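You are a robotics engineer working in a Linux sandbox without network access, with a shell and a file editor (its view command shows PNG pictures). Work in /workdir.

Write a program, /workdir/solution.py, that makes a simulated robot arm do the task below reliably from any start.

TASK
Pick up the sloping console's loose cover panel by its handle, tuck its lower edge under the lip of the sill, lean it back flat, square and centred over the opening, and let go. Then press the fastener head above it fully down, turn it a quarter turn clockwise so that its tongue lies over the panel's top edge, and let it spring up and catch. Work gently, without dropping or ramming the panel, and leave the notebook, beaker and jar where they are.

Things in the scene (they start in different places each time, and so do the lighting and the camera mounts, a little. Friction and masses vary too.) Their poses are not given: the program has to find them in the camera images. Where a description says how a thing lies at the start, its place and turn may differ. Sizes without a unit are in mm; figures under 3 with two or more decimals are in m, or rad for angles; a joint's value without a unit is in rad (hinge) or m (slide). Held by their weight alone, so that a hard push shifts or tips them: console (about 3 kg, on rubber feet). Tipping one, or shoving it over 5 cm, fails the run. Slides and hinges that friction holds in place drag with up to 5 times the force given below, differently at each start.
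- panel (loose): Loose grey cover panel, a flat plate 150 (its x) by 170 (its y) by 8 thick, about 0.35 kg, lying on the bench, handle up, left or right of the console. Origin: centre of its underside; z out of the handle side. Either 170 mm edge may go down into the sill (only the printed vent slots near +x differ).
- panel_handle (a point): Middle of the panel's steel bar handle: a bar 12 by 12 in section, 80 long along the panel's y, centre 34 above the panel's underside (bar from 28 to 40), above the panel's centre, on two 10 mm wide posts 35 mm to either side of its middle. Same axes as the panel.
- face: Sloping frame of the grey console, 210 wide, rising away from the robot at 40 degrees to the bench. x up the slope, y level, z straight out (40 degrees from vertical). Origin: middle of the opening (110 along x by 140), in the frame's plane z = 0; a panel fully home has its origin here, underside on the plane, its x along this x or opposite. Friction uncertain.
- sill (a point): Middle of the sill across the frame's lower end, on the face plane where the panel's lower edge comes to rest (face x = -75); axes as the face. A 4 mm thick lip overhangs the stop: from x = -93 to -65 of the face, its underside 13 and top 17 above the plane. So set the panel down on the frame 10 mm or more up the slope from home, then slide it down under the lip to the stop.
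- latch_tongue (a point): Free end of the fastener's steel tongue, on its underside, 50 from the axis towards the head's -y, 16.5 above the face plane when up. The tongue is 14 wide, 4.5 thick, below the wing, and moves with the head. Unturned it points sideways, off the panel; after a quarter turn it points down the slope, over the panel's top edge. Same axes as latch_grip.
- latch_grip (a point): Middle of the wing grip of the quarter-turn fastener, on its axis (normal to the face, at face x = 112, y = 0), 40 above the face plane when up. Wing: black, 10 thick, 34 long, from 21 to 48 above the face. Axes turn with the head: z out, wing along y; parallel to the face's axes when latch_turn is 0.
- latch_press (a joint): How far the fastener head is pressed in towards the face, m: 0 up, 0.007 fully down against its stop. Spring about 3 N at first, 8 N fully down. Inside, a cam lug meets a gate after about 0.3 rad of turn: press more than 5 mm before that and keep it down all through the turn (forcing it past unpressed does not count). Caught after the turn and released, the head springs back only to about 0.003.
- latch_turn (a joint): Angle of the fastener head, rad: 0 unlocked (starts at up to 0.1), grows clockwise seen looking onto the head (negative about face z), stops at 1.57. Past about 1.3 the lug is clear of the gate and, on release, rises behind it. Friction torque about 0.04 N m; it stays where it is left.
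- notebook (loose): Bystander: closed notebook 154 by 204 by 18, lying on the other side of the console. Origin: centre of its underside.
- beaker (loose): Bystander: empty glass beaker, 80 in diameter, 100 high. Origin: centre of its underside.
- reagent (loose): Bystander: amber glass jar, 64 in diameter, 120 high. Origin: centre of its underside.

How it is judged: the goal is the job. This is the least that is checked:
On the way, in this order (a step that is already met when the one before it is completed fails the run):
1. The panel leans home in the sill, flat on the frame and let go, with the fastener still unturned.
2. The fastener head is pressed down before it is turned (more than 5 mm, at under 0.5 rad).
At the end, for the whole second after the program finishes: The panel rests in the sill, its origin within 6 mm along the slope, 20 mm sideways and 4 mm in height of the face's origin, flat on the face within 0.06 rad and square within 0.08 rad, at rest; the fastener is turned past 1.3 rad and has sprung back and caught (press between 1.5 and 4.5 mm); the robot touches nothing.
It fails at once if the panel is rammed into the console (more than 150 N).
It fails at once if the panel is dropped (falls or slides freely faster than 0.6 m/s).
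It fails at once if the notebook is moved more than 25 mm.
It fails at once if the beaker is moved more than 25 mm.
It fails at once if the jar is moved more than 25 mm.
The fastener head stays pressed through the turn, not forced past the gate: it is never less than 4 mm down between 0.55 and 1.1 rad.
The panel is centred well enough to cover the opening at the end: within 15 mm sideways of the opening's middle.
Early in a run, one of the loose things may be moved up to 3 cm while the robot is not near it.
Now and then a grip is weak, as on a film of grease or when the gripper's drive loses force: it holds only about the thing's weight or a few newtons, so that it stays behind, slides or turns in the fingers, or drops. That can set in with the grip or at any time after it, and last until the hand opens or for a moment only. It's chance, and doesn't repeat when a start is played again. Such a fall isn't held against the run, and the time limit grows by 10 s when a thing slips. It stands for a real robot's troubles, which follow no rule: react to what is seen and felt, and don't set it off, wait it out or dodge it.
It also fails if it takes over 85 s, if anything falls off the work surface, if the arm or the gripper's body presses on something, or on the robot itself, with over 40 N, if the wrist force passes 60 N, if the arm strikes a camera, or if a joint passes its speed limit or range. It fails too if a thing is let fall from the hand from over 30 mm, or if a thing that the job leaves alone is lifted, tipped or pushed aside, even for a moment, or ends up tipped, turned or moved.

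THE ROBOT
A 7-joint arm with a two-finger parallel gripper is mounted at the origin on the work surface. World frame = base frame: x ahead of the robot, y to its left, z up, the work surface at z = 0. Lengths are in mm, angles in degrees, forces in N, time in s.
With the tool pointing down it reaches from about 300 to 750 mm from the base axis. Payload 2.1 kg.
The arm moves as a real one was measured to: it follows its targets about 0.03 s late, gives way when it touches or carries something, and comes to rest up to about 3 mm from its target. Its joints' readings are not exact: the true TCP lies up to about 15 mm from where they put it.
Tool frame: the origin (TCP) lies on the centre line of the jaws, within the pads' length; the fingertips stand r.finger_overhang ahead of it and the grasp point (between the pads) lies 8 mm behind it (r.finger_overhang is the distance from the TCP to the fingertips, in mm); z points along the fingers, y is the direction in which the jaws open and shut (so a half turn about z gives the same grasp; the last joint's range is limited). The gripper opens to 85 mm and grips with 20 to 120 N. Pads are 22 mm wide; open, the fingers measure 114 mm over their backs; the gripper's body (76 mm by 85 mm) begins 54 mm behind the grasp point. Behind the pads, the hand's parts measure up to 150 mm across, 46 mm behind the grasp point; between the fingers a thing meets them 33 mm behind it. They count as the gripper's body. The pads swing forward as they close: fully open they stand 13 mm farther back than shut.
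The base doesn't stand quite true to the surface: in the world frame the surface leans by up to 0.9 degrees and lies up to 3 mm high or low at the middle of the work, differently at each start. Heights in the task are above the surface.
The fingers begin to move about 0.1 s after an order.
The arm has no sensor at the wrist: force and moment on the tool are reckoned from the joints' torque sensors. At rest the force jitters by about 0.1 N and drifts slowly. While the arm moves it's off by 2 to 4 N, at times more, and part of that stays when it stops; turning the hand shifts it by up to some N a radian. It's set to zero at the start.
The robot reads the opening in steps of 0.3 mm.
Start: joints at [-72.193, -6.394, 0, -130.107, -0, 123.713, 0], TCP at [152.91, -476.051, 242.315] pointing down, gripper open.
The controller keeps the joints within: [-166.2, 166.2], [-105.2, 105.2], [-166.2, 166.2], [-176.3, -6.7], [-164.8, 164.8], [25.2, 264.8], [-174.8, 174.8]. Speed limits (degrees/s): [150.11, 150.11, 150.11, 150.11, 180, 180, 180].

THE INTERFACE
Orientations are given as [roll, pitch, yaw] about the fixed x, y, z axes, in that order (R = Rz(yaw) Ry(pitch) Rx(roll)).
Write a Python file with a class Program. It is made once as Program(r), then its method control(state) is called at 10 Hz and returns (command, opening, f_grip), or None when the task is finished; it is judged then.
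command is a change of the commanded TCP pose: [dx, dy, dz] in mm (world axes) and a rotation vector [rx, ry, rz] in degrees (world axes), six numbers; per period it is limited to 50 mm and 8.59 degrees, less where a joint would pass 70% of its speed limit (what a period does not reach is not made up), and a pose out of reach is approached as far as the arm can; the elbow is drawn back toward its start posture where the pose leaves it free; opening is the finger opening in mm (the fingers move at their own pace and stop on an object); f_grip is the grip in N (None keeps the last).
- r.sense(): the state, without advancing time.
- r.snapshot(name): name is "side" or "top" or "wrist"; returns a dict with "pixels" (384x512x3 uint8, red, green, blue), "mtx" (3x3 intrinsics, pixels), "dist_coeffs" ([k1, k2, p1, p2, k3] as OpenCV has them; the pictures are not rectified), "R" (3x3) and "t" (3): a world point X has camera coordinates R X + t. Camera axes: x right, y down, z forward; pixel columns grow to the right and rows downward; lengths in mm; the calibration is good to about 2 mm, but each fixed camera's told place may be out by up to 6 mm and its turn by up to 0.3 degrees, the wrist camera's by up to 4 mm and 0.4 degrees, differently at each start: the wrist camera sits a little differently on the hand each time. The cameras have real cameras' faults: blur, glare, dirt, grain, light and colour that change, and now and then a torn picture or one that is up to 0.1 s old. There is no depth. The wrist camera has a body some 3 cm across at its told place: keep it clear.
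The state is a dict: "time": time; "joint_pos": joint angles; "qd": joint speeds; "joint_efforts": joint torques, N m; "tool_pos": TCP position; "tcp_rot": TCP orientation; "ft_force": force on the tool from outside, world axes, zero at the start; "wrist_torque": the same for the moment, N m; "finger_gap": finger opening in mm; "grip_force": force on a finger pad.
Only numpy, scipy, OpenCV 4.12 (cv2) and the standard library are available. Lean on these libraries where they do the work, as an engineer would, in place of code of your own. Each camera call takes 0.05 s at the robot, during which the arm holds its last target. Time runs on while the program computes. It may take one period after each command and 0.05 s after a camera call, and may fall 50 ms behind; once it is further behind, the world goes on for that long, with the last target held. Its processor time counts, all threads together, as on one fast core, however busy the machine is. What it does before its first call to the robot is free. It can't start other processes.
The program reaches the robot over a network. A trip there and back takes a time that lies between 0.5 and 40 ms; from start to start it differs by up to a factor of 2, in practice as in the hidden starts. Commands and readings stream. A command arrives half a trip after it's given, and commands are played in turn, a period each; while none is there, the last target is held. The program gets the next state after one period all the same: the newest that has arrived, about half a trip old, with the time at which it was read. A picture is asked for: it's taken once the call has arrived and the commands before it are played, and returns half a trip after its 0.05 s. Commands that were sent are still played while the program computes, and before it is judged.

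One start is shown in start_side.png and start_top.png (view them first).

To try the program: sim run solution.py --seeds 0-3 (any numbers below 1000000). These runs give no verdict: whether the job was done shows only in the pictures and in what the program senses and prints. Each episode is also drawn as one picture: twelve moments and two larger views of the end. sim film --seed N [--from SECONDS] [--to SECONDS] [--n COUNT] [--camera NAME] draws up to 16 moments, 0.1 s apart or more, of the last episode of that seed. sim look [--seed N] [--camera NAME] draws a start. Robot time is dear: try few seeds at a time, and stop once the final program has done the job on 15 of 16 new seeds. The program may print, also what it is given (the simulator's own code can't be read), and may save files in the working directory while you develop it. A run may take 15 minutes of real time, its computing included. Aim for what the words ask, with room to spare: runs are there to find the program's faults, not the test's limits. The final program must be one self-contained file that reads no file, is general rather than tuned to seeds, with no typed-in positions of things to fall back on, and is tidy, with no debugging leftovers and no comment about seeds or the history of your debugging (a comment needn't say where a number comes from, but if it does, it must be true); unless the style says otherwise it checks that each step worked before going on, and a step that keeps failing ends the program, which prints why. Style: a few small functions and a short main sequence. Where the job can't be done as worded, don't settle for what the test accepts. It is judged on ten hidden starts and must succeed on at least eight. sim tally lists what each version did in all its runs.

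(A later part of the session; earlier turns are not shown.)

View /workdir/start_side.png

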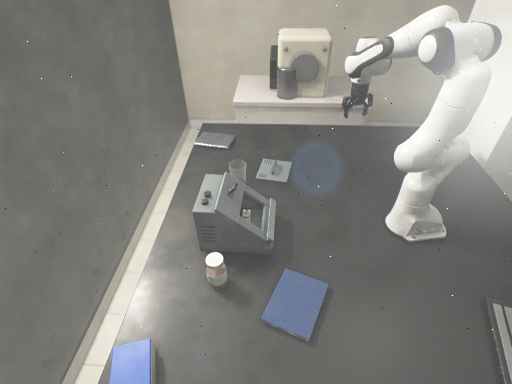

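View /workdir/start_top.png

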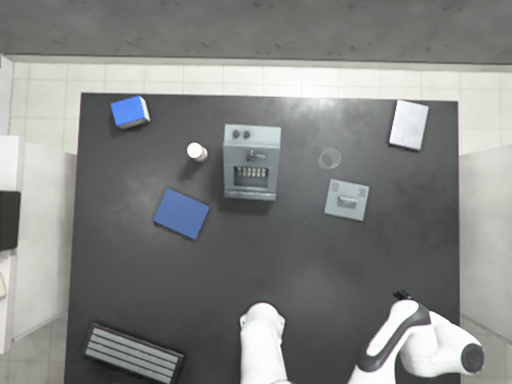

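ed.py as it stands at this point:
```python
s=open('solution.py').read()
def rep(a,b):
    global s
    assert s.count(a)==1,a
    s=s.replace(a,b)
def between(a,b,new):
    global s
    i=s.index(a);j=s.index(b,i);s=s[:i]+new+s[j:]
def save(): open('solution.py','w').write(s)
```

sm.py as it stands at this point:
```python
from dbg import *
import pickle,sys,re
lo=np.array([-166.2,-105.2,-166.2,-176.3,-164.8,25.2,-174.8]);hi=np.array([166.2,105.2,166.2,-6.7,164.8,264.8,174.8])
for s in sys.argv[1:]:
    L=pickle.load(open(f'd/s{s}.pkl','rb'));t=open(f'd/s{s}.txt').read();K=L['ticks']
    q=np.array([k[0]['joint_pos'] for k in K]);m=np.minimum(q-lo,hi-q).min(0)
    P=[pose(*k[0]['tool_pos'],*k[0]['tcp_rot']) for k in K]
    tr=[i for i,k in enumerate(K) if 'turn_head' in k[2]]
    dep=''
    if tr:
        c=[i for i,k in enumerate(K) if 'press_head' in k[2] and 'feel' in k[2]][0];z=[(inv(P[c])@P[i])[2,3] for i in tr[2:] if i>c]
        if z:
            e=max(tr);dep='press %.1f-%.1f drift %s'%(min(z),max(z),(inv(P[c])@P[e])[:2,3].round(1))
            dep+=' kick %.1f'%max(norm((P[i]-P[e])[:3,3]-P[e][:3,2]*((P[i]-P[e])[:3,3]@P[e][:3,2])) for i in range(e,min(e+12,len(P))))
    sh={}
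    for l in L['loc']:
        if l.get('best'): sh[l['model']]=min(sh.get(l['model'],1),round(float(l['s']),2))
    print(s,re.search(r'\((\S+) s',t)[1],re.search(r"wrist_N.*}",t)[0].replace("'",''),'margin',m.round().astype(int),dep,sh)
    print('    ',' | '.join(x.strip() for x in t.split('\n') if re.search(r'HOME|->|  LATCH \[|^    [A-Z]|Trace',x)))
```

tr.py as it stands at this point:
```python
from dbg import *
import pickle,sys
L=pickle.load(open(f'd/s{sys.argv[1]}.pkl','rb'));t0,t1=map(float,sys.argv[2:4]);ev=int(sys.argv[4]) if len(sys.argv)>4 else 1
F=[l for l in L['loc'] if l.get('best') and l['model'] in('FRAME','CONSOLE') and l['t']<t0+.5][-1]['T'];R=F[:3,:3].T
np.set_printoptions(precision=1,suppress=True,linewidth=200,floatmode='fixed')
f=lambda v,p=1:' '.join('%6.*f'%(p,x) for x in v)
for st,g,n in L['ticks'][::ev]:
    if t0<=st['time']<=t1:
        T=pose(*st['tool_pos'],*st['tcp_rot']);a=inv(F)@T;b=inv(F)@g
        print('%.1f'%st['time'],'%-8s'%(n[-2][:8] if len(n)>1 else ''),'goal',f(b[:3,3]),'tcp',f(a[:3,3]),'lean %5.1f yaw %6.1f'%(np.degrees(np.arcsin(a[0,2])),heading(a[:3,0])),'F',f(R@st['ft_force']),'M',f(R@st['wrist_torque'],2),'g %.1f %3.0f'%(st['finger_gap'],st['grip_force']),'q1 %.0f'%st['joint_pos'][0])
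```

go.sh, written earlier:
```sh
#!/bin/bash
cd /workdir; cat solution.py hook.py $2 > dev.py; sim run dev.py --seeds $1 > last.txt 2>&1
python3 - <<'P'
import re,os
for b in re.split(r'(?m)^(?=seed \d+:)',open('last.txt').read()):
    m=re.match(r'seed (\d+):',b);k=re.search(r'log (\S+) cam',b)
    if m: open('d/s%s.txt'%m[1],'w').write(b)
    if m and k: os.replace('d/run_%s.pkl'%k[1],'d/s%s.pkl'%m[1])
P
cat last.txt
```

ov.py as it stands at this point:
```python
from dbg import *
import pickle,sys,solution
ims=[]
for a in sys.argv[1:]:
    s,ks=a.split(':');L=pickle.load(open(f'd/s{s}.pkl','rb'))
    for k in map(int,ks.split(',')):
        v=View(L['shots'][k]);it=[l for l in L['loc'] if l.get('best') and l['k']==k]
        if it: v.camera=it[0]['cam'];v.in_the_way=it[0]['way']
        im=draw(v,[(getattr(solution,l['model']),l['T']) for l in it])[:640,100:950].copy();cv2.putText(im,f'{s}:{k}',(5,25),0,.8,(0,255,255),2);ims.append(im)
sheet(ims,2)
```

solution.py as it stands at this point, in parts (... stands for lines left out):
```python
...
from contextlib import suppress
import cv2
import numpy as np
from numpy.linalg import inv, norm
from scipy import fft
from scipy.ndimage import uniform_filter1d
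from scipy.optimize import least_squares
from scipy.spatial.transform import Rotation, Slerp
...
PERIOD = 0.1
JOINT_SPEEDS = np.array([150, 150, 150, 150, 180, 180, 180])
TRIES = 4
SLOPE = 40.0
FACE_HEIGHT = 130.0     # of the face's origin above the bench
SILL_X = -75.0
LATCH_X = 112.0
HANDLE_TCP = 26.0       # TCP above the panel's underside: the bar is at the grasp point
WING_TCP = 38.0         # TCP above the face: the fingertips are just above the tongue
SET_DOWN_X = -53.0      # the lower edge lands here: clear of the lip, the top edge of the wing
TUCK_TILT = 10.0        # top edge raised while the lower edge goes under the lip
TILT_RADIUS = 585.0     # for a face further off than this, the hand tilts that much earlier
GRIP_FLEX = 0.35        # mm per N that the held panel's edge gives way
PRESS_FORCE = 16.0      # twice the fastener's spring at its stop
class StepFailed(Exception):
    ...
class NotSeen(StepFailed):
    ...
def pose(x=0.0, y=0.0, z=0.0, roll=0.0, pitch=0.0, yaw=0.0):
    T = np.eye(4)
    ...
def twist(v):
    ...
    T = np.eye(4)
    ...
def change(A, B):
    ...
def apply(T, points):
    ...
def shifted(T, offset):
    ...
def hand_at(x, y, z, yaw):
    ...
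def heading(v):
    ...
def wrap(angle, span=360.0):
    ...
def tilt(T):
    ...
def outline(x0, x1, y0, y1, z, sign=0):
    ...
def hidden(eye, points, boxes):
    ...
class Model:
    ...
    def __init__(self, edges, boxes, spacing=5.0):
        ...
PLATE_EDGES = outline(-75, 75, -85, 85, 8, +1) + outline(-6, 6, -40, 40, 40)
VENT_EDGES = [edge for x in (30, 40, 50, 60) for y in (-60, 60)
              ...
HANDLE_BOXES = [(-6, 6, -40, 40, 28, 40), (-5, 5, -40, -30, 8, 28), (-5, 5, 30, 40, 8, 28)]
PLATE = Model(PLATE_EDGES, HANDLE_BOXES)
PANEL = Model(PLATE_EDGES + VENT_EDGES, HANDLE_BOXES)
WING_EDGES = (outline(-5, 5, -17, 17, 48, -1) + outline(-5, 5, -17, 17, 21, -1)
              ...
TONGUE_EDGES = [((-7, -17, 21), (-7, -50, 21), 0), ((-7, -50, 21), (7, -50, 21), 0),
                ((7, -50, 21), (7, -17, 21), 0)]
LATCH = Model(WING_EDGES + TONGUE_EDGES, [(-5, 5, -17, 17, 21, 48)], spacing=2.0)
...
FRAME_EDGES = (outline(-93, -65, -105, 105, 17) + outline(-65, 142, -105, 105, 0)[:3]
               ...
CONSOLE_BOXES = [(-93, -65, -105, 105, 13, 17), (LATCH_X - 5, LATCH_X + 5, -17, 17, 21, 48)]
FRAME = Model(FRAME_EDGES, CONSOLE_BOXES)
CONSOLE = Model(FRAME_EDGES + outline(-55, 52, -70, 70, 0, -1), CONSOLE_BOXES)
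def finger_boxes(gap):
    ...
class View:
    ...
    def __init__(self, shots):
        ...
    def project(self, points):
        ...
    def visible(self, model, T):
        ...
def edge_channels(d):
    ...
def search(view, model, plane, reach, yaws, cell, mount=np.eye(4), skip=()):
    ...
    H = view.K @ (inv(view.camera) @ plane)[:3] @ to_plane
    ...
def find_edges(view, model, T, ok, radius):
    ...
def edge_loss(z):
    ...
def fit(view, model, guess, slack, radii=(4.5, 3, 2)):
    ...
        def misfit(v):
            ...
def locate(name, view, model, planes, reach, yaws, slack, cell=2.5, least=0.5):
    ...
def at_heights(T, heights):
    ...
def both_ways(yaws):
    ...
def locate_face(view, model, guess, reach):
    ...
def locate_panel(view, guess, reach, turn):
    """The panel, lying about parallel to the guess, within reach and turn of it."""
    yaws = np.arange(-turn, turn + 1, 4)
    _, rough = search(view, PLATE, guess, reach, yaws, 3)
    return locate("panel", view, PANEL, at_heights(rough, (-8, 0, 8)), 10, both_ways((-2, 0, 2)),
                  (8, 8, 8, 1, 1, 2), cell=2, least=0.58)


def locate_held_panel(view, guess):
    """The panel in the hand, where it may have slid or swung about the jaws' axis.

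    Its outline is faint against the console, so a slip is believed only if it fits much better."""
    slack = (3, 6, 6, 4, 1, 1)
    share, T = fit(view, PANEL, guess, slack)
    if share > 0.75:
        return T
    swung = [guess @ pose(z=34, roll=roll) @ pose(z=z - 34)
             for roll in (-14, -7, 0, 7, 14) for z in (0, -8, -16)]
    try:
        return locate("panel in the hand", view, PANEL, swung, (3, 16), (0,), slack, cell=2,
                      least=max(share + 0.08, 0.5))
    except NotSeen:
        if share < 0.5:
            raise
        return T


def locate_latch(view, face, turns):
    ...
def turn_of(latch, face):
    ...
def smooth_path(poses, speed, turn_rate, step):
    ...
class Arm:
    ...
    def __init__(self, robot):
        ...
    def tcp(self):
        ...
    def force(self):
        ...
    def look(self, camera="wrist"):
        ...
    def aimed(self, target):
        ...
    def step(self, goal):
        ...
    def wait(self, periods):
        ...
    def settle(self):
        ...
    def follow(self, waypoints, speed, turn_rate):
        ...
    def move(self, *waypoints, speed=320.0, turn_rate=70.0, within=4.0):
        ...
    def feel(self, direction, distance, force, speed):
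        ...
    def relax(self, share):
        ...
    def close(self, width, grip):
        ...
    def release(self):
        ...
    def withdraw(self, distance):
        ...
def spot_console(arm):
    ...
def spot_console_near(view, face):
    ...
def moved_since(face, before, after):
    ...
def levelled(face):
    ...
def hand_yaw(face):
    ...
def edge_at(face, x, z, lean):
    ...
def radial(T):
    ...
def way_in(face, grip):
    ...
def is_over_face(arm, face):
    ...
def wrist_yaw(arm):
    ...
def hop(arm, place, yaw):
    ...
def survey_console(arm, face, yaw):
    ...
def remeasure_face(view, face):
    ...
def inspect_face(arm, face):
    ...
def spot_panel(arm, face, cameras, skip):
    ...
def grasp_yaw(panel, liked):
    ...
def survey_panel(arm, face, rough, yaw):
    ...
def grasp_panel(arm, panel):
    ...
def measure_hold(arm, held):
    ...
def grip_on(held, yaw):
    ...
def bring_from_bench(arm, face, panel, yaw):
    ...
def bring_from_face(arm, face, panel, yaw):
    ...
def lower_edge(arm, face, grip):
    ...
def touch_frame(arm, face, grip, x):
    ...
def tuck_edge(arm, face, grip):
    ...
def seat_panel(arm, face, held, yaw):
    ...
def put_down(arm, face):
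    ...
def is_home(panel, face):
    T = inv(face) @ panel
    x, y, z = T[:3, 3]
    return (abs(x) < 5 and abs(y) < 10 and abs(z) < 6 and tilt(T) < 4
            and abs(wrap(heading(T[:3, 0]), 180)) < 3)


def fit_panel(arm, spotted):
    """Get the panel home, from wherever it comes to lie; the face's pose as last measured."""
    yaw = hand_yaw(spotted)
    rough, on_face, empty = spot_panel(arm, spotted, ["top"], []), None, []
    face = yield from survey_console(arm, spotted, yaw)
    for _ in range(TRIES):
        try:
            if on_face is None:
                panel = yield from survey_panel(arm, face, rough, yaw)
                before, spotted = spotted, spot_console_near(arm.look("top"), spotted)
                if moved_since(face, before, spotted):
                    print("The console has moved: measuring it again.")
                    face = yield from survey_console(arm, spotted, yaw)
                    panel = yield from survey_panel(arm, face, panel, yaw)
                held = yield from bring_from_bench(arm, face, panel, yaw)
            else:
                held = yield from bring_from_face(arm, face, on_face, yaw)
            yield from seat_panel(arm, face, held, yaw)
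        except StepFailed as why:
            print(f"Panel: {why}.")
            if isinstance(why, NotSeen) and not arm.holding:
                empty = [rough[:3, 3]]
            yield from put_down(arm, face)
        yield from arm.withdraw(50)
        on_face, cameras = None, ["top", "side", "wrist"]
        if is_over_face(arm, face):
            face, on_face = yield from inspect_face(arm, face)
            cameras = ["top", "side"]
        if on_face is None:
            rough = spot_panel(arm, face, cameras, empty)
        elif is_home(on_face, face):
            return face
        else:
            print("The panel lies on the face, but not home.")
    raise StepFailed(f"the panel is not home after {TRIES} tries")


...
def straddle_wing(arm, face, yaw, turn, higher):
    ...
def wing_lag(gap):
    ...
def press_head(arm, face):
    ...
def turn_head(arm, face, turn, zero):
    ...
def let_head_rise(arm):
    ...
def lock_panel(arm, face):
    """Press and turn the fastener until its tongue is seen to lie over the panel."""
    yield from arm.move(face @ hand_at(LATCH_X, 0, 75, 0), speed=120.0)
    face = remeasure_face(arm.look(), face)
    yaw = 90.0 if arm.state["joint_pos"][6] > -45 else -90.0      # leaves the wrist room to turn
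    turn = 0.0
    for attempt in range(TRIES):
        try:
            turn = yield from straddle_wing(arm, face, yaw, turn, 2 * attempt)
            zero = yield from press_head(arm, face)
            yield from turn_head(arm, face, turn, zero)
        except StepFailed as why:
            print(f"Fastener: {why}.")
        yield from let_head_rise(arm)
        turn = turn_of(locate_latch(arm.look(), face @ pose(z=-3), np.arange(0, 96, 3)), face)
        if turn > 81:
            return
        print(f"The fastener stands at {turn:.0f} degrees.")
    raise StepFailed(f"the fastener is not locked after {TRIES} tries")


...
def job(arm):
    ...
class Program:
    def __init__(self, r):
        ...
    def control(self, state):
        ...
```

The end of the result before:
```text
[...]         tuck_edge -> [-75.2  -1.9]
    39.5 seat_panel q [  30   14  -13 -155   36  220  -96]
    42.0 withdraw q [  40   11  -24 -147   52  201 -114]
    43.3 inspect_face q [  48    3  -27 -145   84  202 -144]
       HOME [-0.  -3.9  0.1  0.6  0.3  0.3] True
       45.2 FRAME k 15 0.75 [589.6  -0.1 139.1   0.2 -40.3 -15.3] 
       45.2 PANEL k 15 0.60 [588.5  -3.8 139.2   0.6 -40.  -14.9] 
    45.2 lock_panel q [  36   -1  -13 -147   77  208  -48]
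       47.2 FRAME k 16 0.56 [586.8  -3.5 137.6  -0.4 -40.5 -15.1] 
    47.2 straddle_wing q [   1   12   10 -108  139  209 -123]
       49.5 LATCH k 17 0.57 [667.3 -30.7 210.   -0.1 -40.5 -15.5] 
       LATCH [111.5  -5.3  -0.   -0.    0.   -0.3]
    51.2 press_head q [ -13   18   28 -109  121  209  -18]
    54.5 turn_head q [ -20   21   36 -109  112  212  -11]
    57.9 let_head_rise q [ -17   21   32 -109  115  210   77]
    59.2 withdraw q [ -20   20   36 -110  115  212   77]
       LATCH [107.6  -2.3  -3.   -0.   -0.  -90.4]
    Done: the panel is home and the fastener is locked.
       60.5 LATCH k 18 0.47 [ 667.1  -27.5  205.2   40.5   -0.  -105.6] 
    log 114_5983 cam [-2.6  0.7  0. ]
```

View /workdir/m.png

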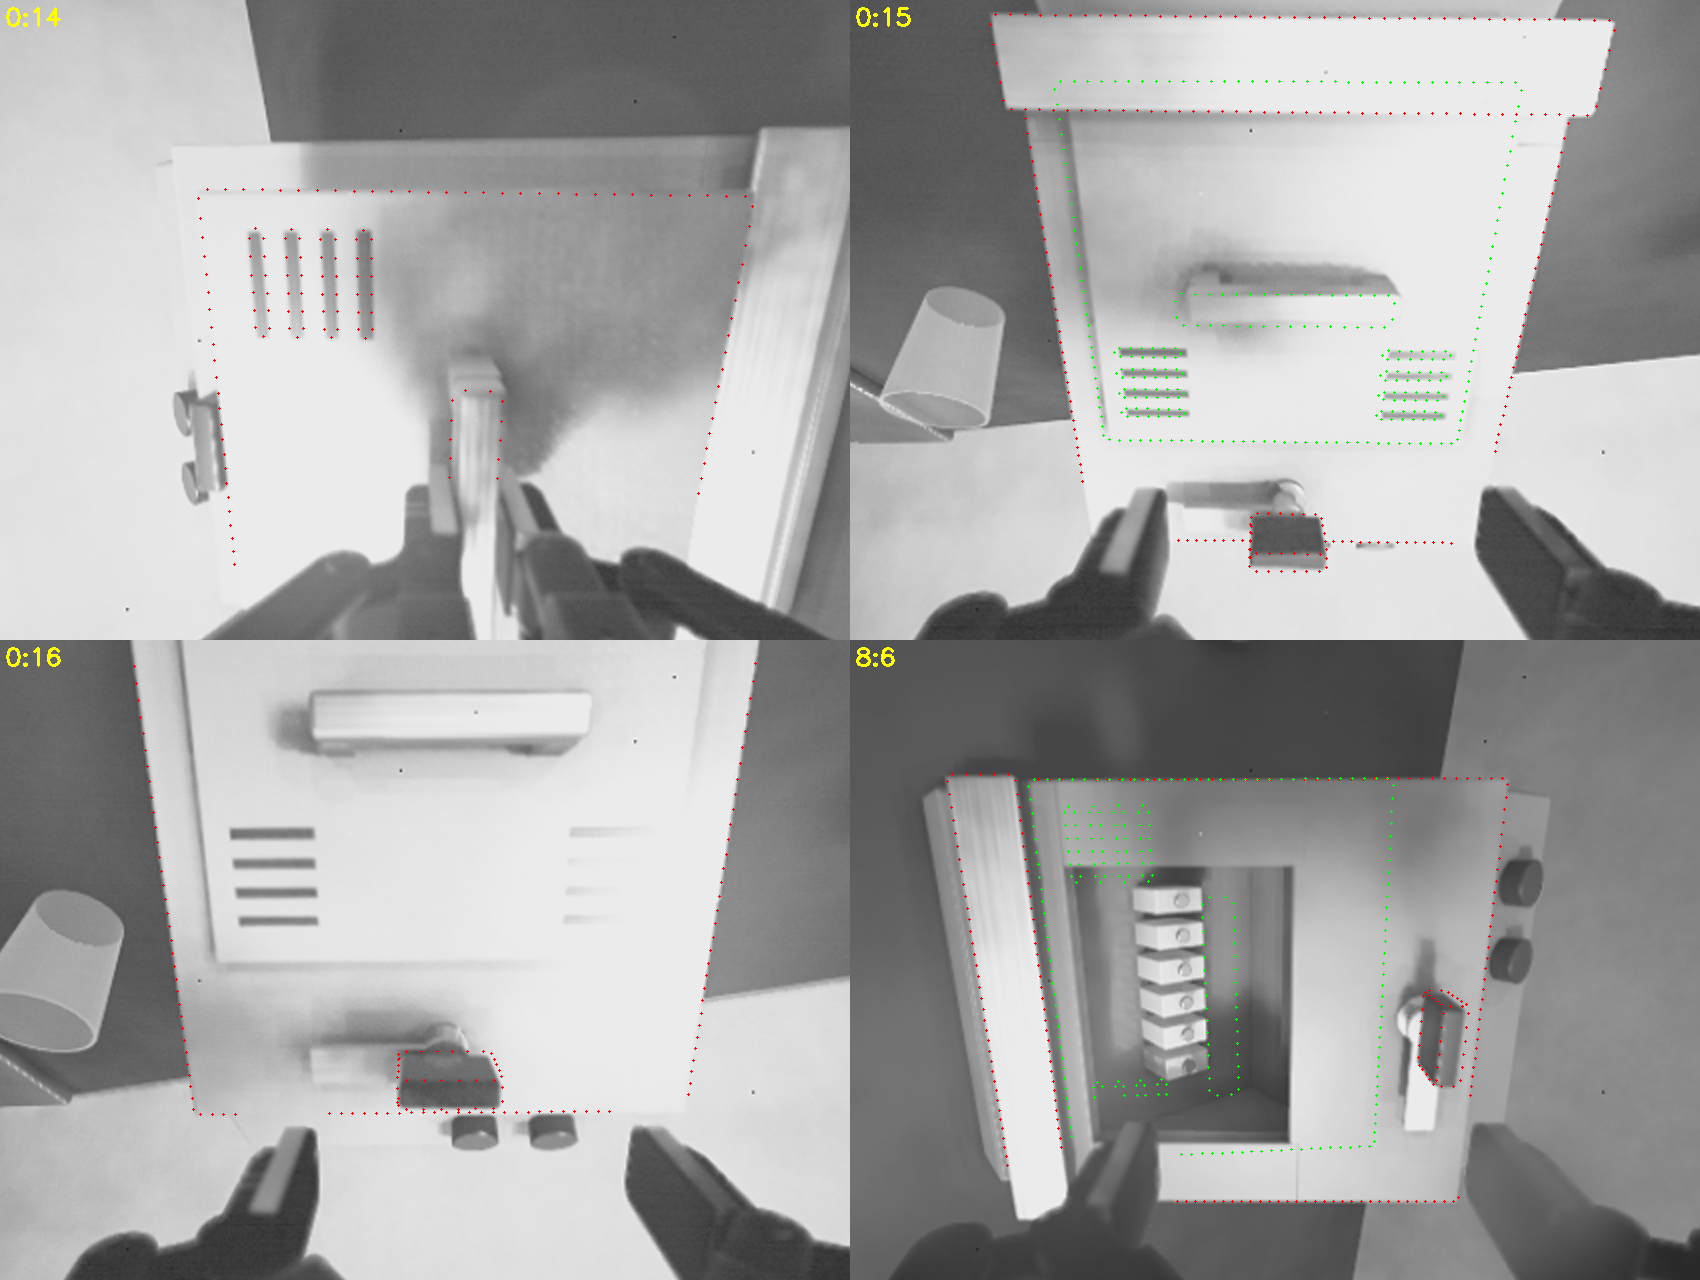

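```bash
cd /workdir; cat > chk4.py <<'E'
import pickle,sys,glob,time,numpy as np,solution as S,cv2
from solution import *
np.set_printoptions(precision=1,suppress=True,linewidth=200)
def e(T): return np.r_[T[:3,3],Rotation.from_matrix(T[:3,:3]).as_euler('xyz',degrees=True)]
def sh(f):
    best=[0];of=S.fit
    def g(*a,**k):
        r=of(*a,**k);best.append(r[0]);return r
    S.fit=g
    try: T=f()
    except NotSeen: T=None
    S.fit=of
    return max(best),T
for s in range(0,20):
    try: L=pickle.load(open(f'd/s{s}.pkl','rb'))
    except Exception as x: continue
    for l in L['loc']:
        if l['model'] not in('FRAME','CONSOLE') or not l.get('best'): continue
        v=View(L['shots'][l['k']]);v.camera=l['cam'];v.in_the_way=l['way']+[(l['T'],CONSOLE_BOXES)]
        f=l['T'];t=time.time()
        a,T=sh(lambda:locate('p',v,PANEL,at_heights(f,(-3,3)),22,both_ways((-4,0,4)),(8,8,8,1,1,2),cell=2,least=0));t=time.time()-t
        b,U=sh(lambda:locate_panel(v,f,25,8))
        c,_=sh(lambda:locate_panel(v,edge_at(f,-90,17,-6),60,32))
        print(s,l['k'],l['model'],'direct %.2f'%a,e(inv(f)@T),'%.2fs'%t,'old %.2f'%b,'lip %.2f'%c)
E
python3 chk4.py | sort -k3,3 -k5,5n
```

```text
2 2 CONSOLE direct 0.28 [ 19.4 -20.6  -4.8  -0.4  -0.2  -0.4] 0.22s old 0.30 lip 0.33
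15 2 CONSOLE direct 0.29 [ -15.6   15.1   -0.7   -0.2    0.1 -179.5] 0.19s old 0.27 lip 0.33
18 2 CONSOLE direct 0.30 [  5.  -19.6  -2.8  -0.2  -1.6  -0.1] 0.13s old 0.28 lip 0.30
13 2 CONSOLE direct 0.32 [   9.9  -18.6   -0.5    1.2    1.5 -179.9] 0.13s old 0.41 lip 0.34
18 6 CONSOLE direct 0.32 [-17.4 -19.3  -1.4  -0.2   0.7 179.9] 0.11s old 0.28 lip 0.24
0 2 CONSOLE direct 0.33 [  9.4 -19.6  -1.2  -0.6   0.1  -0.3] 0.28s old 0.32 lip 0.29
17 2 CONSOLE direct 0.33 [ -12.9   18.1    1.9   -0.6   -1.  -179.5] 0.28s old 0.29 lip 0.32
7 2 CONSOLE direct 0.33 [   1.7  -19.8   -1.5   -0.7    0.7 -179.9] 0.13s old 0.43 lip 0.36
19 2 CONSOLE direct 0.34 [ -5.7 -18.9   1.6   0.6  -0.6 179.2] 0.21s old 0.31 lip 0.27
4 2 CONSOLE direct 0.34 [ 10.1 -19.7  -2.7   0.7  -0.4  -0.1] 0.14s old 0.36 lip 0.33
10 2 CONSOLE direct 0.36 [ 19.2 -19.6  -2.4   0.2   0.1 179.9] 0.13s old 0.39 lip 0.37
14 2 CONSOLE direct 0.36 [ -16.7   19.6   -3.1    0.7   -0.2 -180. ] 0.13s old 0.36 lip 0.48
5 2 CONSOLE direct 0.36 [ 19.6 -19.3  -1.    0.2   1.  180. ] 0.24s old 0.39 lip 0.27
8 2 CONSOLE direct 0.38 [  -4.    19.4   -0.9   -0.6   -1.  -179.3] 0.15s old 0.25 lip 0.23
11 2 CONSOLE direct 0.39 [21.4 15.1 -2.   0.4  0.6 -0. ] 0.24s old 0.34 lip 0.34
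16 2 CONSOLE direct 0.42 [-21.6 -19.2   2.6   1.7  -1.4 179.7] 0.25s old 0.39 lip 0.31
3 2 CONSOLE direct 0.42 [  -2.    19.    -1.7   -0.5   -0.  -179.8] 0.15s old 0.41 lip 0.38
1 2 CONSOLE direct 0.43 [ -17.    19.8   -1.6    0.3   -0.2 -179.9] 0.15s old 0.28 lip 0.27
12 2 CONSOLE direct 0.43 [-22.3 -19.3   1.    1.    1.5 179.6] 0.23s old 0.41 lip 0.39
9 2 CONSOLE direct 0.44 [ -0.4  19.3   0.1   1.    0.3 180. ] 0.13s old 0.40 lip 0.39
17 6 CONSOLE direct 0.45 [ -16.2   20.4   -2.9    1.1    1.5 -179.9] 0.14s old 0.47 lip 0.42
19 6 CONSOLE direct 0.49 [-21.6 -19.    0.   -0.2  -1.5 179.9] 0.24s old 0.38 lip 0.30
6 2 CONSOLE direct 0.53 [ -18.8  -19.6   -3.7   -0.4    1.5 -179.9] 0.23s old 0.37 lip 0.56
8 6 FRAME direct 0.37 [ 22.7  19.2  -0.7  -0.1  -0.7 179.9] 0.13s old 0.42 lip 0.45
0 16 FRAME direct 0.65 [ 1.2 -0.8 -1.7 -0.1 -0.2 -0. ] 0.22s old 0.64 lip 0.49
0 15 FRAME direct 0.70 [ 0.4 -0.7 -0.9 -0.2 -0.1 -0.1] 0.22s old 0.56 lip 0.38
19 11 FRAME direct 0.84 [-0.1 -0.5 -1.   0.  -0.3 -0. ] 0.25s old 0.91 lip 0.86
4 7 FRAME direct 0.85 [-0.4  0.2 -1.1 -0.4 -0.3  0. ] 0.14s old 0.91 lip 0.38
7 13 FRAME direct 0.85 [ 1.5  1.1 -1.2  0.1  0.2 -0.2] 0.14s old 0.84 lip 0.79
6 13 FRAME direct 0.86 [-0.5 -1.6 -1.5 -0.3 -0.1  0.1] 0.24s old 0.87 lip 0.76
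15 7 FRAME direct 0.87 [-0.1 -0.3 -1.1 -0.1 -0.4 -0.1] 0.13s old 0.88 lip 0.83
17 12 FRAME direct 0.90 [ 1.6 -0.7 -1.7 -0.1 -0.6  0.1] 0.14s old 0.91 lip 0.80
8 14 FRAME direct 0.90 [-0.9  0.3 -1.4  0.2 -0.2 -0.1] 0.13s old 0.90 lip 0.87
10 10 FRAME direct 0.91 [ 1.  -6.3 -1.9  0.7  0.3  0.3] 0.13s old 0.91 lip 0.47
10 7 FRAME direct 0.91 [ 0.9 11.6 -1.7  0.9  0.2  0.3] 0.13s old 0.92 lip 0.46
14 7 FRAME direct 0.91 [ 0.   1.6 -0.9 -0.4 -0.6 -0.2] 0.16s old 0.91 lip 0.45
16 7 FRAME direct 0.91 [ -0.2   0.4  -1.   -0.2   0.6 179.9] 0.25s old 0.92 lip 0.33
13 7 FRAME direct 0.92 [ 0.2 -1.  -2.1  0.1 -0.4  0.2] 0.13s old 0.92 lip 0.84
17 11 FRAME direct 0.92 [ 0.5 -0.8 -1.2  0.1 -1.  -0.1] 0.16s old 0.92 lip 0.53
19 12 FRAME direct 0.92 [ 1.2 -0.6 -1.3 -0.1 -0.4 -0.1] 0.24s old 0.92 lip 0.91
9 7 FRAME direct 0.93 [-0.2 -2.2 -0.2  0.7 -0.   0. ] 0.14s old 0.93 lip 0.40
12 7 FRAME direct 0.94 [ 0.5  0.5  1.1 -0.9 -0.5 -0.2] 0.25s old 0.94 lip 0.81
3 7 FRAME direct 0.94 [-0.3 -1.3  1.8  0.7 -0.5  0.1] 0.15s old 0.94 lip 0.55
5 7 FRAME direct 0.94 [-0.7 -1.3 -0.5 -0.2 -0.5  0.1] 0.15s old 0.94 lip 0.84
2 7 FRAME direct 0.96 [ 0.2 -0.3 -2.2  0.7  0.2 -0. ] 0.15s old 0.95 lip 0.91
11 7 FRAME direct 0.97 [-0.5  1.  -0.9 -0.2  0.   0. ] 0.26s old 0.97 lip 0.86
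1 13 FRAME direct 0.98 [-0.  -5.  -0.2  0.3  0.1  0.1] 0.15s old 0.98 lip 0.83
```

```bash
cd /workdir; python3 - <<'E'
from ed import *
rep('''    return locate("panel", view, PANEL, at_heights(rough, (-8, 0, 8)), 10, both_ways((-2, 0, 2)),
                  (8, 8, 8, 1, 1, 2), cell=2, least=0.58)
''','''    planes = at_heights(rough, (-8, 0, 8)) + [guess]     # glare can hide all but the vents
    return locate("panel", view, PANEL, planes, 10, both_ways((-2, 0, 2)), (8, 8, 8, 1, 1, 2),
                  cell=2, least=0.58)
''')
rep("slack = (3, 6, 6, 4, 1, 1)","slack = (3, 6, 6, 2, 1, 1)")
save()
E
python3 chk4.py | awk '{print $1,$2,$3,$(NF-2),$NF}' | sort -k3,3 -k4,4n | tr '\n' ';'; python3 chk3.py | grep -v "\[\]$" | grep -v "on face"; awk 'length>100' solution.py; python3 -m pyflakes solution.py
```

```text
8 2 CONSOLE 0.25 0.23;15 2 CONSOLE 0.27 0.30;1 2 CONSOLE 0.28 0.27;18 2 CONSOLE 0.28 0.30;18 6 CONSOLE 0.28 0.24;17 2 CONSOLE 0.29 0.32;2 2 CONSOLE 0.30 0.33;19 2 CONSOLE 0.31 0.27;0 2 CONSOLE 0.32 0.29;11 2 CONSOLE 0.34 0.34;14 2 CONSOLE 0.36 0.48;4 2 CONSOLE 0.36 0.33;6 2 CONSOLE 0.37 0.56;19 6 CONSOLE 0.38 0.30;10 2 CONSOLE 0.39 0.37;16 2 CONSOLE 0.39 0.31;5 2 CONSOLE 0.39 0.27;9 2 CONSOLE 0.40 0.39;12 2 CONSOLE 0.41 0.39;13 2 CONSOLE 0.41 0.34;3 2 CONSOLE 0.41 0.38;7 2 CONSOLE 0.43 0.36;17 6 CONSOLE 0.47 0.42;8 6 FRAME 0.42 0.45;0 16 FRAME 0.65 0.49;0 15 FRAME 0.70 0.38;19 11 FRAME 0.84 0.86;7 13 FRAME 0.84 0.79;4 7 FRAME 0.85 0.48;15 7 FRAME 0.87 0.83;6 13 FRAME 0.87 0.76;17 11 FRAME 0.90 0.53;17 12 FRAME 0.90 0.80;8 14 FRAME 0.90 0.87;10 10 FRAME 0.91 0.47;14 7 FRAME 0.91 0.45;16 7 FRAME 0.91 0.33;10 7 FRAME 0.92 0.46;13 7 FRAME 0.92 0.84;19 12 FRAME 0.92 0.91;9 7 FRAME 0.93 0.47;12 7 FRAME 0.94 0.81;3 7 FRAME 0.94 0.55;5 7 FRAME 0.94 0.84;2 7 FRAME 0.95 0.91;11 7 FRAME 0.97 0.86;1 13 FRAME 0.98 0.83;0 14 held 0.60 [ 0.7 -0.2 -1.1  0.   0.  -0.6] [((-12, 0, 0), array([-0.2, -0.7, -3.7, -4. , -0.1,  0.1])), ((0, 0, 5), array([-0.1, -0.5, -2.3, -3. ,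 -0.2, -0. ]))]
5 6 held 0.77 [-0.7  1.5  0.5  0.2  0.5  0.1] [((-12, 0, 0), array([ 0.6, -0.2, -2. , -2.7, -0.2, -0.7])), ((0, -10, 0), array([ 0.6, -0.2, -2. , -2.7, -0.2, -0.7])), ((-5, -3, -10), array([ 0.5, -0.1, -1.5, -2.2, -0. , -0.6]))]
7 12 held 0.68 [ 0.6  0.9 -1.4 -1.2 -0.4 -0.7] [((10, 0, 0), array([ 0.4,  0.5, -0.8,  4.2,  0.4,  0.7])), ((0, -10, 0), array([-0. ,  0.5,  0.6,  4.7, -0.3,  0.7])), ((4, -6, 8), array([-0.6,  0.6,  3.1,  3.2,  1.1,  0.7])), ((5, 0, 0), array([ 0.3,  0.5, -0.7,  4.3,  0.4,  0.7]))]
8 13 held 0.79 [ 0.  -0.1 -0.1  0.1 -0.3  0.2] [((4, -6, 8), array([-2.3, -0.3,  5.7, -0.3,  1.6, -0.4]))]
10 6 held 0.70 [-0.3  0.1 -0.4 -0.   0.1  0.2] [((0, -10, 0), array([ 0.3,  0. , -0.5, -2. ,  0.1, -0.6]))]
10 9 held 0.74 [-0.3  0.5 -1.2 -0.4  0.4  0.3] [((0, 0, 5), array([ 0.4,  0.1, -0.8, -2.3,  0.2, -0.7]))]
18 10 held 0.61 [-0.8  1.1  2.   0.4  0.4  0.1] [((0, -10, 0), array([-0.2, -0.4,  2.1,  3.6,  0.5,  0.5])), ((0, 0, 5), array([ 0.8, -0.2, -2.4, -3.2,  0. , -1. ]))]
14 147
```

```bash
cd /workdir; ./go.sh 18,0 >/dev/null; grep "^seed" last.txt; python3 sm.py 18 0; grep "in hand" d/s18.txt d/s0.txt
```

```text
seed 18: ran (52.01 s, 0.92 s of it while the program computed)
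seed 0: ran (51.06 s, 0.58 s of it while the program computed)
seed 0 drawn, picture: /workdir/pics/film_49_0.png
seed 18 drawn, picture: /workdir/pics/film_49_18.png
18 52.01 wrist_N: 17.24, joint_speed: 0.76} margin [79 72 94 13 27 47 50] press 16.0-16.2 drift [-0.6 -0.3] kick 0.7 {'CONSOLE': 0.53, 'PANEL': 0.59, 'FRAME': 0.6, 'LATCH': 0.54}
     tuck_edge -> [-76.9   3.1] | HOME [ 0.4 -0.7 -1.3 -0.1 -0.8 -0.1] True | LATCH [109.2  -2.6  -0.1  -0.    0.   -2.5] | LATCH [107.7  -0.7  -3.   -0.   -0.  -89.9] | Done: the panel is home and the fastener is locked.
0 51.06 wrist_N: 19.52, joint_speed: 0.71} margin [ 94  72 123  12  23  44  35] press 15.8-15.9 drift [-0.2  0.4] kick 0.6 {'CONSOLE': 0.66, 'PANEL': 0.65, 'FRAME': 0.59, 'LATCH': 0.42}
     tuck_edge -> [-73.6  -8.4] | HOME [ 0.4 -0.9 -1.1  0.  -0.1 -0.1] True | LATCH [111.6  -2.5  -0.1   0.   -0.   -0.3] | LATCH [107.2  -1.7  -3.    0.   -0.  -90.2] | Done: the panel is home and the fastener is locked.
d/s18.txt:       16.0 PANEL k 6 0.82 [518.5 365.7  28.8   0.7  -0.8   8.4] in hand [   2.8    0.    26.7 -179.9   -0.3   90.1]
d/s18.txt:       21.1 PANEL k 7 0.59 [621.9  20.7 188.4   1.5 -50.  -13.5] in hand [   3.4   -1.    25.1 -178.9   -0.6   89.8]
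d/s0.txt:       15.4 PANEL k 6 0.78 [ 563.  -245.    25.5   -0.5   -0.6   25.7] in hand [  2.8  -0.8  27.9 179.9  -0.6  90. ]
d/s0.txt:       20.1 PANEL k 7 0.65 [574.    7.4 186.7   0.3 -49.2 -15.3] in hand [   3.1   -0.4   28.6 -179.8   -1.1   90.4]
```

```bash
cd /workdir; cat d/s0.txt; python3 tr.py 0 21 31 2 | head -70; python3 ov.py 0:2
```

View /workdir/m.png

```text
seed 0: ran (51.06 s, 0.58 s of it while the program computed)
  peaks (forces smoothed over 0.04 s; joint_speed as a share of its limit): {'wrist_N': 19.52, 'joint_speed': 0.71}
  printed:
    0.1 survey_console q [ -72   -6    0 -130    0  124    0]
       5.1 CONSOLE k 2 0.66 [589.3   3.2 137.5  -0.3 -40.1 -14.9] 
    5.1 survey_panel q [   7    6   12 -153   51  215 -113]
       9.3 PANEL k 3 0.83 [ 566.2 -245.2   10.2   -0.9   -0.7   25.6] 
       11.3 PANEL k 4 0.70 [ 563.5 -245.1   10.    -0.4   -1.2   25.7] 
    11.3 grasp_panel q [ -30   23    7 -112   -4  135 -136]
    14.4 bring_from_bench q [ -26   30    3 -114   -1  145 -139]
       15.4 PANEL k 6 0.78 [ 563.  -245.    25.5   -0.5   -0.6   25.7] in hand [  2.8  -0.8  27.9 179.9  -0.6  90. ]
       20.1 PANEL k 7 0.65 [574.    7.4 186.7   0.3 -49.2 -15.3] in hand [   3.1   -0.4   28.6 -179.8   -1.1   90.4]
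    20.1 touch_frame q [   5    5   15 -153   53  215 -114]
    24.7 tuck_edge q [  24   14  -10 -150   38  217 -101]
        tuck_edge -> [-73.6  -8.4]
    28.8 seat_panel q [  32   15  -16 -154   35  220  -95]
    31.3 withdraw q [  42   13  -27 -146   49  201 -110]
    32.6 inspect_face q [  54    5  -33 -145   80  201 -140]
       HOME [ 0.4 -0.9 -1.1  0.  -0.1 -0.1] True
       34.5 FRAME k 8 0.72 [589.6   0.1 139.    0.2 -40.3 -15.3] 
       34.5 PANEL k 8 0.67 [590.4  -1.  138.4   0.3 -40.4 -15.5] 
    34.5 lock_panel q [  39   -1  -16 -147   77  209  -48]
       36.5 FRAME k 9 0.59 [586.6  -3.8 137.5   0.1 -40.4 -15.2] 
    36.5 straddle_wing q [   3   12    9 -108  140  209 -123]
       38.6 LATCH k 10 0.53 [668.1 -28.5 209.8   0.3 -40.4 -15.6] 
       LATCH [111.6  -2.5  -0.1   0.   -0.   -0.3]
    40.2 press_head q [ -14   18   28 -109  122  209  -19]
    43.5 turn_head q [ -21   22   37 -109  113  212  -11]
    46.9 let_head_rise q [ -18   21   33 -109  116  210   76]
    48.2 withdraw q [ -21   20   37 -109  115  212   76]
       LATCH [107.2  -1.7  -3.    0.   -0.  -90.2]
    Done: the panel is home and the fastener is locked.
       49.5 LATCH k 11 0.42 [ 666.8  -27.4  204.6   40.4    0.2 -105.3] 
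    log 114_5983 cam [-2.4  0.3  0. ]
seed 0 drawn, picture: /workdir/pics/film_49_0.png
seed 18 drawn, picture: /workdir/pics/film_49_18.png
2 run
21.1 follow   goal   15.8   -3.0   65.2 tcp   15.3   -3.6   65.9 lean  11.0 yaw   90.4 F   -5.5  -11.4   -2.7 M  -2.02   2.52   0.25 g 10.4  80 q1 9
21.3 wait     goal   15.8   -3.0   65.2 tcp   16.0   -3.5   65.8 lean  11.1 yaw   90.4 F   -5.3  -10.9   -2.3 M  -1.93   2.49   0.24 g 10.4  80 q1 11
21.5 feel     goal   16.2   -3.4   62.9 tcp   16.5   -3.4   65.7 lean  11.2 yaw   90.4 F   -6.6   -9.9   -2.5 M  -1.75   2.70   0.23 g 10.4  80 q1 12
21.7 feel     goal   16.2   -3.4   59.9 tcp   15.3   -3.9   62.4 lean  11.0 yaw   90.4 F   -6.6  -10.2   -4.8 M  -1.82   2.69   0.23 g 10.4  80 q1 13
21.9 feel     goal   16.2   -3.4   56.9 tcp   15.8   -3.5   59.5 lean  11.0 yaw   90.4 F   -4.9  -10.8   -2.1 M  -1.91   2.44   0.23 g 10.4  80 q1 14
22.1 feel     goal   16.2   -3.4   53.9 tcp   15.4   -3.6   56.4 lean  11.0 yaw   90.4 F   -5.1  -10.8   -2.2 M  -1.90   2.47   0.24 g 10.4  80 q1 15
22.3 feel     goal   16.2   -3.4   50.9 tcp   15.6   -3.6   53.4 lean  11.0 yaw   90.4 F   -7.0  -10.4   -2.7 M  -1.84   2.78   0.24 g 10.4  80 q1 16
22.5 feel     goal   16.2   -3.4   47.9 tcp   15.5   -3.6   50.4 lean  11.0 yaw   90.4 F   -5.6  -10.0   -2.8 M  -1.76   2.53   0.23 g 10.4  80 q1 17
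22.7 feel     goal   16.2   -3.4   44.9 tcp   15.5   -3.6   47.4 lean  11.0 yaw   90.4 F   -5.9  -11.8   -4.0 M  -2.10   2.56   0.26 g 10.4  80 q1 18
22.9 feel     goal   16.2   -3.4   41.9 tcp   15.5   -3.6   44.4 lean  11.0 yaw   90.4 F   -5.9   -9.3   -2.4 M  -1.65   2.60   0.22 g 10.4  80 q1 19
23.1 feel     goal   16.2   -3.4   38.9 tcp   15.6   -3.6   41.4 lean  11.0 yaw   90.4 F   -4.8  -12.6   -2.5 M  -2.18   2.38   0.25 g 10.4  80 q1 19
23.3 feel     goal   16.2   -3.4   36.0 tcp   16.0   -3.5   39.0 lean  11.1 yaw   90.4 F   -6.9  -10.8    0.2 M  -1.92   2.79   0.25 g 10.4  79 q1 20
23.5 feel     goal   16.2   -3.4   34.2 tcp   16.9   -3.5   37.4 lean  11.2 yaw   90.4 F   -5.0  -10.6    2.7 M  -1.90   2.41   0.23 g 10.4  79 q1 21
23.7 feel     goal   16.2   -3.4   32.7 tcp   17.2   -3.3   36.2 lean  11.3 yaw   90.4 F   -4.4  -12.7    3.1 M  -2.28   2.27   0.26 g 10.4  81 q1 21
23.9 feel     goal   16.2   -3.4   31.5 tcp   17.7   -3.3   35.1 lean  11.3 yaw   90.4 F   -4.6  -12.2    3.1 M  -2.21   2.29   0.25 g 10.4  82 q1 22
24.1 feel     goal   16.2   -3.4   29.7 tcp   17.3   -3.1   34.0 lean  11.3 yaw   90.4 F   -4.9  -11.5    1.4 M  -2.10   2.33   0.26 g 10.4  84 q1 23
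24.3 feel     goal   16.2   -3.4   28.5 tcp   17.7   -3.1   32.4 lean  11.4 yaw   90.4 F   -3.3  -11.4    2.9 M  -2.05   2.09   0.23 g 10.4  87 q1 23
24.5 wait     goal   16.2   -3.4   27.9 tcp   17.6   -3.1   31.3 lean  11.4 yaw   90.4 F   -3.6  -12.3    4.8 M  -2.21   2.16   0.23 g 10.4  89 q1 24
24.7 follow   goal   16.2   -3.4   28.4 tcp   17.8   -3.1   30.8 lean  11.4 yaw   90.4 F   -4.5  -10.6    5.5 M  -1.91   2.39   0.20 g 10.4  90 q1 24
24.9 follow   goal   16.0   -3.2   31.4 tcp   17.8   -3.0   30.9 lean  11.4 yaw   90.4 F   -5.4  -11.1    4.8 M  -1.98   2.59   0.19 g 10.4  90 q1 25
25.1 follow   goal   15.8   -3.0   34.1 tcp   17.0   -2.8   32.5 lean  11.4 yaw   90.4 F   -5.7  -11.8    0.4 M  -2.16   2.62   0.22 g 10.4  87 q1 26
25.3 wait     goal   15.8   -3.0   34.3 tcp   15.9   -2.7   34.6 lean  11.3 yaw   90.4 F   -6.5  -12.3   -1.0 M  -2.27   2.78   0.25 g 10.4  83 q1 27
25.5 feel     goal   14.0   -2.7   34.7 tcp   15.8   -2.7   34.7 lean  11.2 yaw   90.4 F   -5.9  -11.5   -1.0 M  -2.08   2.71   0.23 g 10.4  82 q1 27
25.7 feel     goal   10.6   -2.7   34.7 tcp   14.8   -2.6   35.0 lean  11.2 yaw   90.4 F   -3.2  -11.4   -0.1 M  -2.06   2.08   0.22 g 10.4  82 q1 27
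25.9 feel     goal    7.2   -2.7   34.7 tcp   10.7   -2.3   35.8 lean  11.2 yaw   90.4 F   -4.4  -10.6    0.5 M  -1.89   2.28   0.22 g 10.4  81 q1 28
26.1 feel     goal    4.2   -2.7   34.7 tcp    7.8   -2.4   35.9 lean  11.2 yaw   90.4 F   -2.1  -10.3    1.6 M  -1.84   1.90   0.20 g 10.4  81 q1 28
26.3 feel     goal    0.7   -2.7   34.7 tcp    4.7   -2.4   35.9 lean  11.2 yaw   90.4 F   -4.5  -11.6   -0.6 M  -2.09   2.30   0.25 g 10.4  81 q1 28
26.5 feel     goal   -2.7   -2.7   34.7 tcp    1.1   -2.4   35.9 lean  11.2 yaw   90.4 F   -3.1  -12.2   -0.1 M  -2.19   2.06   0.24 g 10.4  81 q1 29
26.7 feel     goal   -6.3   -2.7   34.7 tcp   -2.4   -2.4   35.8 lean  11.2 yaw   90.4 F   -3.8  -11.5   -0.2 M  -2.11   2.08   0.19 g 10.4  81 q1 29
26.9 feel     goal   -9.1   -2.7   34.7 tcp   -3.5   -2.9   36.4 lean  11.5 yaw   90.3 F   -1.5  -12.9    0.6 M  -2.32   1.49   0.08 g 10.4  80 q1 29
27.1 feel     goal  -11.4   -2.7   34.7 tcp   -4.4   -3.2   37.0 lean  11.7 yaw   90.2 F    0.3  -11.5    0.2 M  -2.11   0.98  -0.04 g 10.4  80 q1 29
27.3 feel     goal  -12.9   -2.7   34.7 tcp   -4.9   -3.3   37.4 lean  11.9 yaw   90.1 F    2.1  -11.0    0.4 M  -2.04   0.48  -0.10 g 10.4  80 q1 30
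27.5 feel     goal  -14.4   -2.7   34.7 tcp   -5.2   -3.4   37.7 lean  12.0 yaw   90.1 F    3.5  -11.3    1.6 M  -2.09   0.13  -0.11 g 10.4  80 q1 30
27.7 wait     goal  -14.4   -2.7   34.7 tcp   -5.5   -3.4   38.0 lean  12.1 yaw   90.1 F    3.6  -11.1    2.3 M  -2.06   0.05  -0.12 g 10.4  80 q1 30
27.9 feel     goal  -15.8   -2.7   34.7 tcp   -5.5   -3.4   38.0 lean  12.1 yaw   90.1 F    3.7  -11.1    2.3 M  -2.06   0.01  -0.11 g 10.4  80 q1 30
28.1 wait     goal  -16.5   -2.7   34.7 tcp   -5.8   -3.4   38.4 lean  12.3 yaw   90.1 F    5.1  -11.6    3.0 M  -2.15  -0.40  -0.11 g 10.4  80 q1 31
28.3 relax    goal  -14.8   -2.8   35.3 tcp   -5.9   -3.4   38.5 lean  12.4 yaw   90.1 F    4.6  -11.5    3.2 M  -2.12  -0.31  -0.10 g 10.4  80 q1 31
28.5 relax    goal  -11.2   -3.0   36.6 tcp   -5.8   -3.4   38.5 lean  12.3 yaw   90.1 F    3.1  -10.7    2.2 M  -1.95   0.18  -0.11 g 10.4  80 q1 31
28.7 wait     goal  -11.2   -3.0   36.6 tcp   -5.5   -3.4   38.3 lean  12.0 yaw   90.1 F    1.5  -10.1   -0.2 M  -1.85   0.75  -0.10 g 10.4  79 q1 31
28.9 follow   goal  -10.5   -3.0   35.5 tcp   -5.5   -3.4   38.3 lean  11.9 yaw   90.1 F    1.2   -9.6    0.8 M  -1.75   0.72  -0.13 g 10.4  79 q1 32
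29.1 follow   goal   -8.6   -3.0   32.1 tcp   -4.8   -3.4   36.9 lean  11.3 yaw   90.1 F    1.0  -11.3    3.2 M  -2.06   0.76  -0.04 g 10.4  80 q1 32
29.3 follow   goal   -6.1   -3.0   27.8 tcp   -3.1   -3.4   33.1 lean   9.4 yaw   90.1 F   -0.4  -11.5    3.6 M  -2.10   1.13   0.07 g 10.4  82 q1 32
29.5 follow   goal   -4.1   -3.0   24.2 tcp   -1.2   -3.5   28.5 lean   7.3 yaw   90.2 F   -1.0  -11.4    3.3 M  -2.11   1.36   0.17 g 10.4  84 q1 33
29.7 follow   goal   -2.9   -3.0   21.5 tcp   -1.0   -3.4   27.0 lean   5.4 yaw   90.2 F   -3.9  -12.1    9.4 M  -2.24   1.82   0.22 g 10.4  84 q1 34
29.9 follow   goal   -2.0   -3.0   19.5 tcp   -0.9   -3.0   24.1 lean   3.3 yaw   90.2 F   -5.5  -11.8   12.6 M  -2.12   2.29   0.28 g 10.4  90 q1 36
30.1 follow   goal   -1.7   -3.0   18.8 tcp   -1.1   -2.8   22.6 lean   1.9 yaw   90.2 F   -5.8  -13.1   11.3 M  -2.38   2.31   0.37 g 10.4  95 q1 38
30.3 wait     goal   -1.7   -3.0   18.8 tcp   -1.2   -2.8   22.4 lean   1.5 yaw   90.2 F   -5.8  -11.4   10.5 M  -2.04   2.32   0.32 g 10.4  95 q1 40
30.5 relax    goal   -1.7   -3.0   19.1 tcp   -1.2   -2.8   22.4 lean   1.4 yaw   90.2 F   -5.1  -11.0    7.4 M  -1.93   2.13   0.30 g 10.4  95 q1 40
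30.7 relax    goal   -1.5   -2.9   19.9 tcp   -1.1   -2.8   22.4 lean   1.3 yaw   90.2 F   -5.0  -10.8    5.3 M  -1.86   2.09   0.35 g 10.4  95 q1 41
30.9 wait     goal   -1.5   -2.9   19.9 tcp   -0.9   -2.8   22.4 lean   1.3 yaw   90.3 F   -4.6  -10.9    4.9 M  -1.87   2.06   0.38 g 10.4  95 q1 41
```

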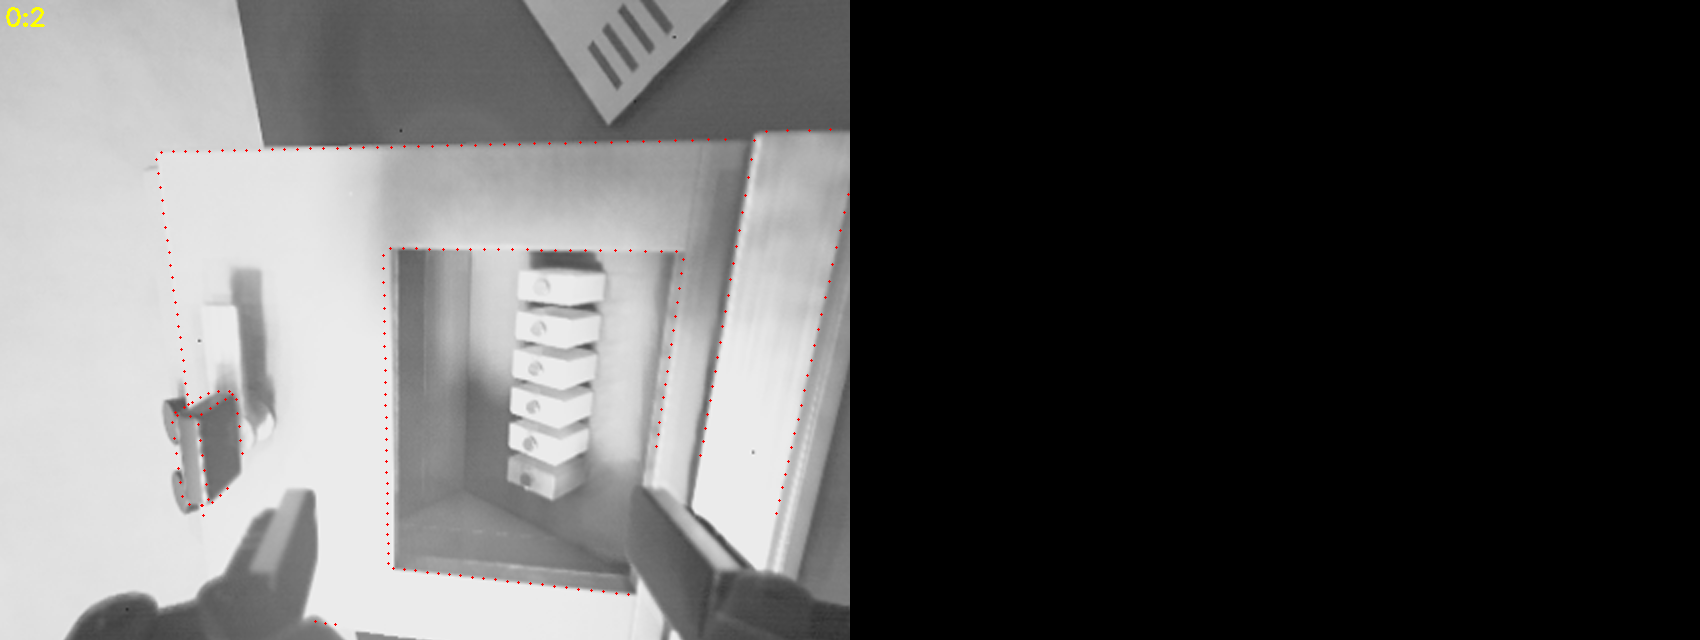

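```bash
cd /workdir; python3 - <<'E'
from ed import *
rep('''    x, y, z = T[:3, 3]
    return (abs(x) < 5 and abs(y) < 10 and abs(z) < 6 and tilt(T) < 4
            and abs(wrap(heading(T[:3, 0]), 180)) < 3)
''','''    (x, y, z), skew = T[:3, 3], wrap(heading(T[:3, 0]), 180)
    print(f"The panel lies {x:.1f} mm up the slope, {y:.1f} mm sideways, {skew:.1f} degrees askew.")
    return abs(x) < 5 and abs(y) < 10 and abs(z) < 6 and tilt(T) < 4 and abs(skew) < 3
''')
rep('''            print("The panel lies on the face, but not home.")''','''            print("It is not home.")''')
rep('''        if turn > 81:
            return
        print(f"The fastener stands at {turn:.0f} degrees.")
''','''        print(f"The fastener stands at {turn:.0f} degrees.")
        if turn > 81:
            return
''')
save()
E
awk 'length>100' solution.py; md5sum solution.py; sim run solution.py --seeds 100-103
```

```text
2084236fff439bb3e6270337a25bf727  solution.py
seed 100: ran (61.47 s, 1.32 s of it while the program computed)
  peaks (forces smoothed over 0.04 s; joint_speed as a share of its limit): {'wrist_N': 19.0, 'joint_speed': 0.72}
  printed:
    The console has moved: measuring it again.
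    The panel lies 0.7 mm up the slope, -1.8 mm sideways, 0.1 degrees askew.
    The fastener stands at 90 degrees.
    Done: the panel is home and the fastener is locked.
seed 101: ran (51.89 s, 1.1 s of it while the program computed)
  peaks (forces smoothed over 0.04 s; joint_speed as a share of its limit): {'wrist_N': 19.6, 'joint_speed': 0.75}
  printed:
    The panel lies 0.6 mm up the slope, 0.9 mm sideways, -0.1 degrees askew.
    The fastener stands at 89 degrees.
    Done: the panel is home and the fastener is locked.
seed 102: ran (52.63 s, 1.05 s of it while the program computed)
  peaks (forces smoothed over 0.04 s; joint_speed as a share of its limit): {'wrist_N': 18.5, 'joint_speed': 0.75}
  printed:
    The panel lies 0.1 mm up the slope, -0.8 mm sideways, -0.1 degrees askew.
    The fastener stands at 89 degrees.
    Done: the panel is home and the fastener is locked.
seed 103: ran (60.77 s, 1.21 s of it while the program computed)
  peaks (forces smoothed over 0.04 s; joint_speed as a share of its limit): {'wrist_N': 20.87, 'joint_speed': 0.75}
  printed:
    The console has moved: measuring it again.
    The panel lies 0.9 mm up the slope, 1.2 mm sideways, 0.2 degrees askew.
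    The fastener stands at 90 degrees.
    Done: the panel is home and the fastener is locked.
seed 100 drawn, picture: /workdir/pics/film_53_100.png
seed 101 drawn, picture: /workdir/pics/film_53_101.png
seed 102 drawn, picture: /workdir/pics/film_53_102.png
seed 103 drawn, picture: /workdir/pics/film_53_103.png
4 run
```

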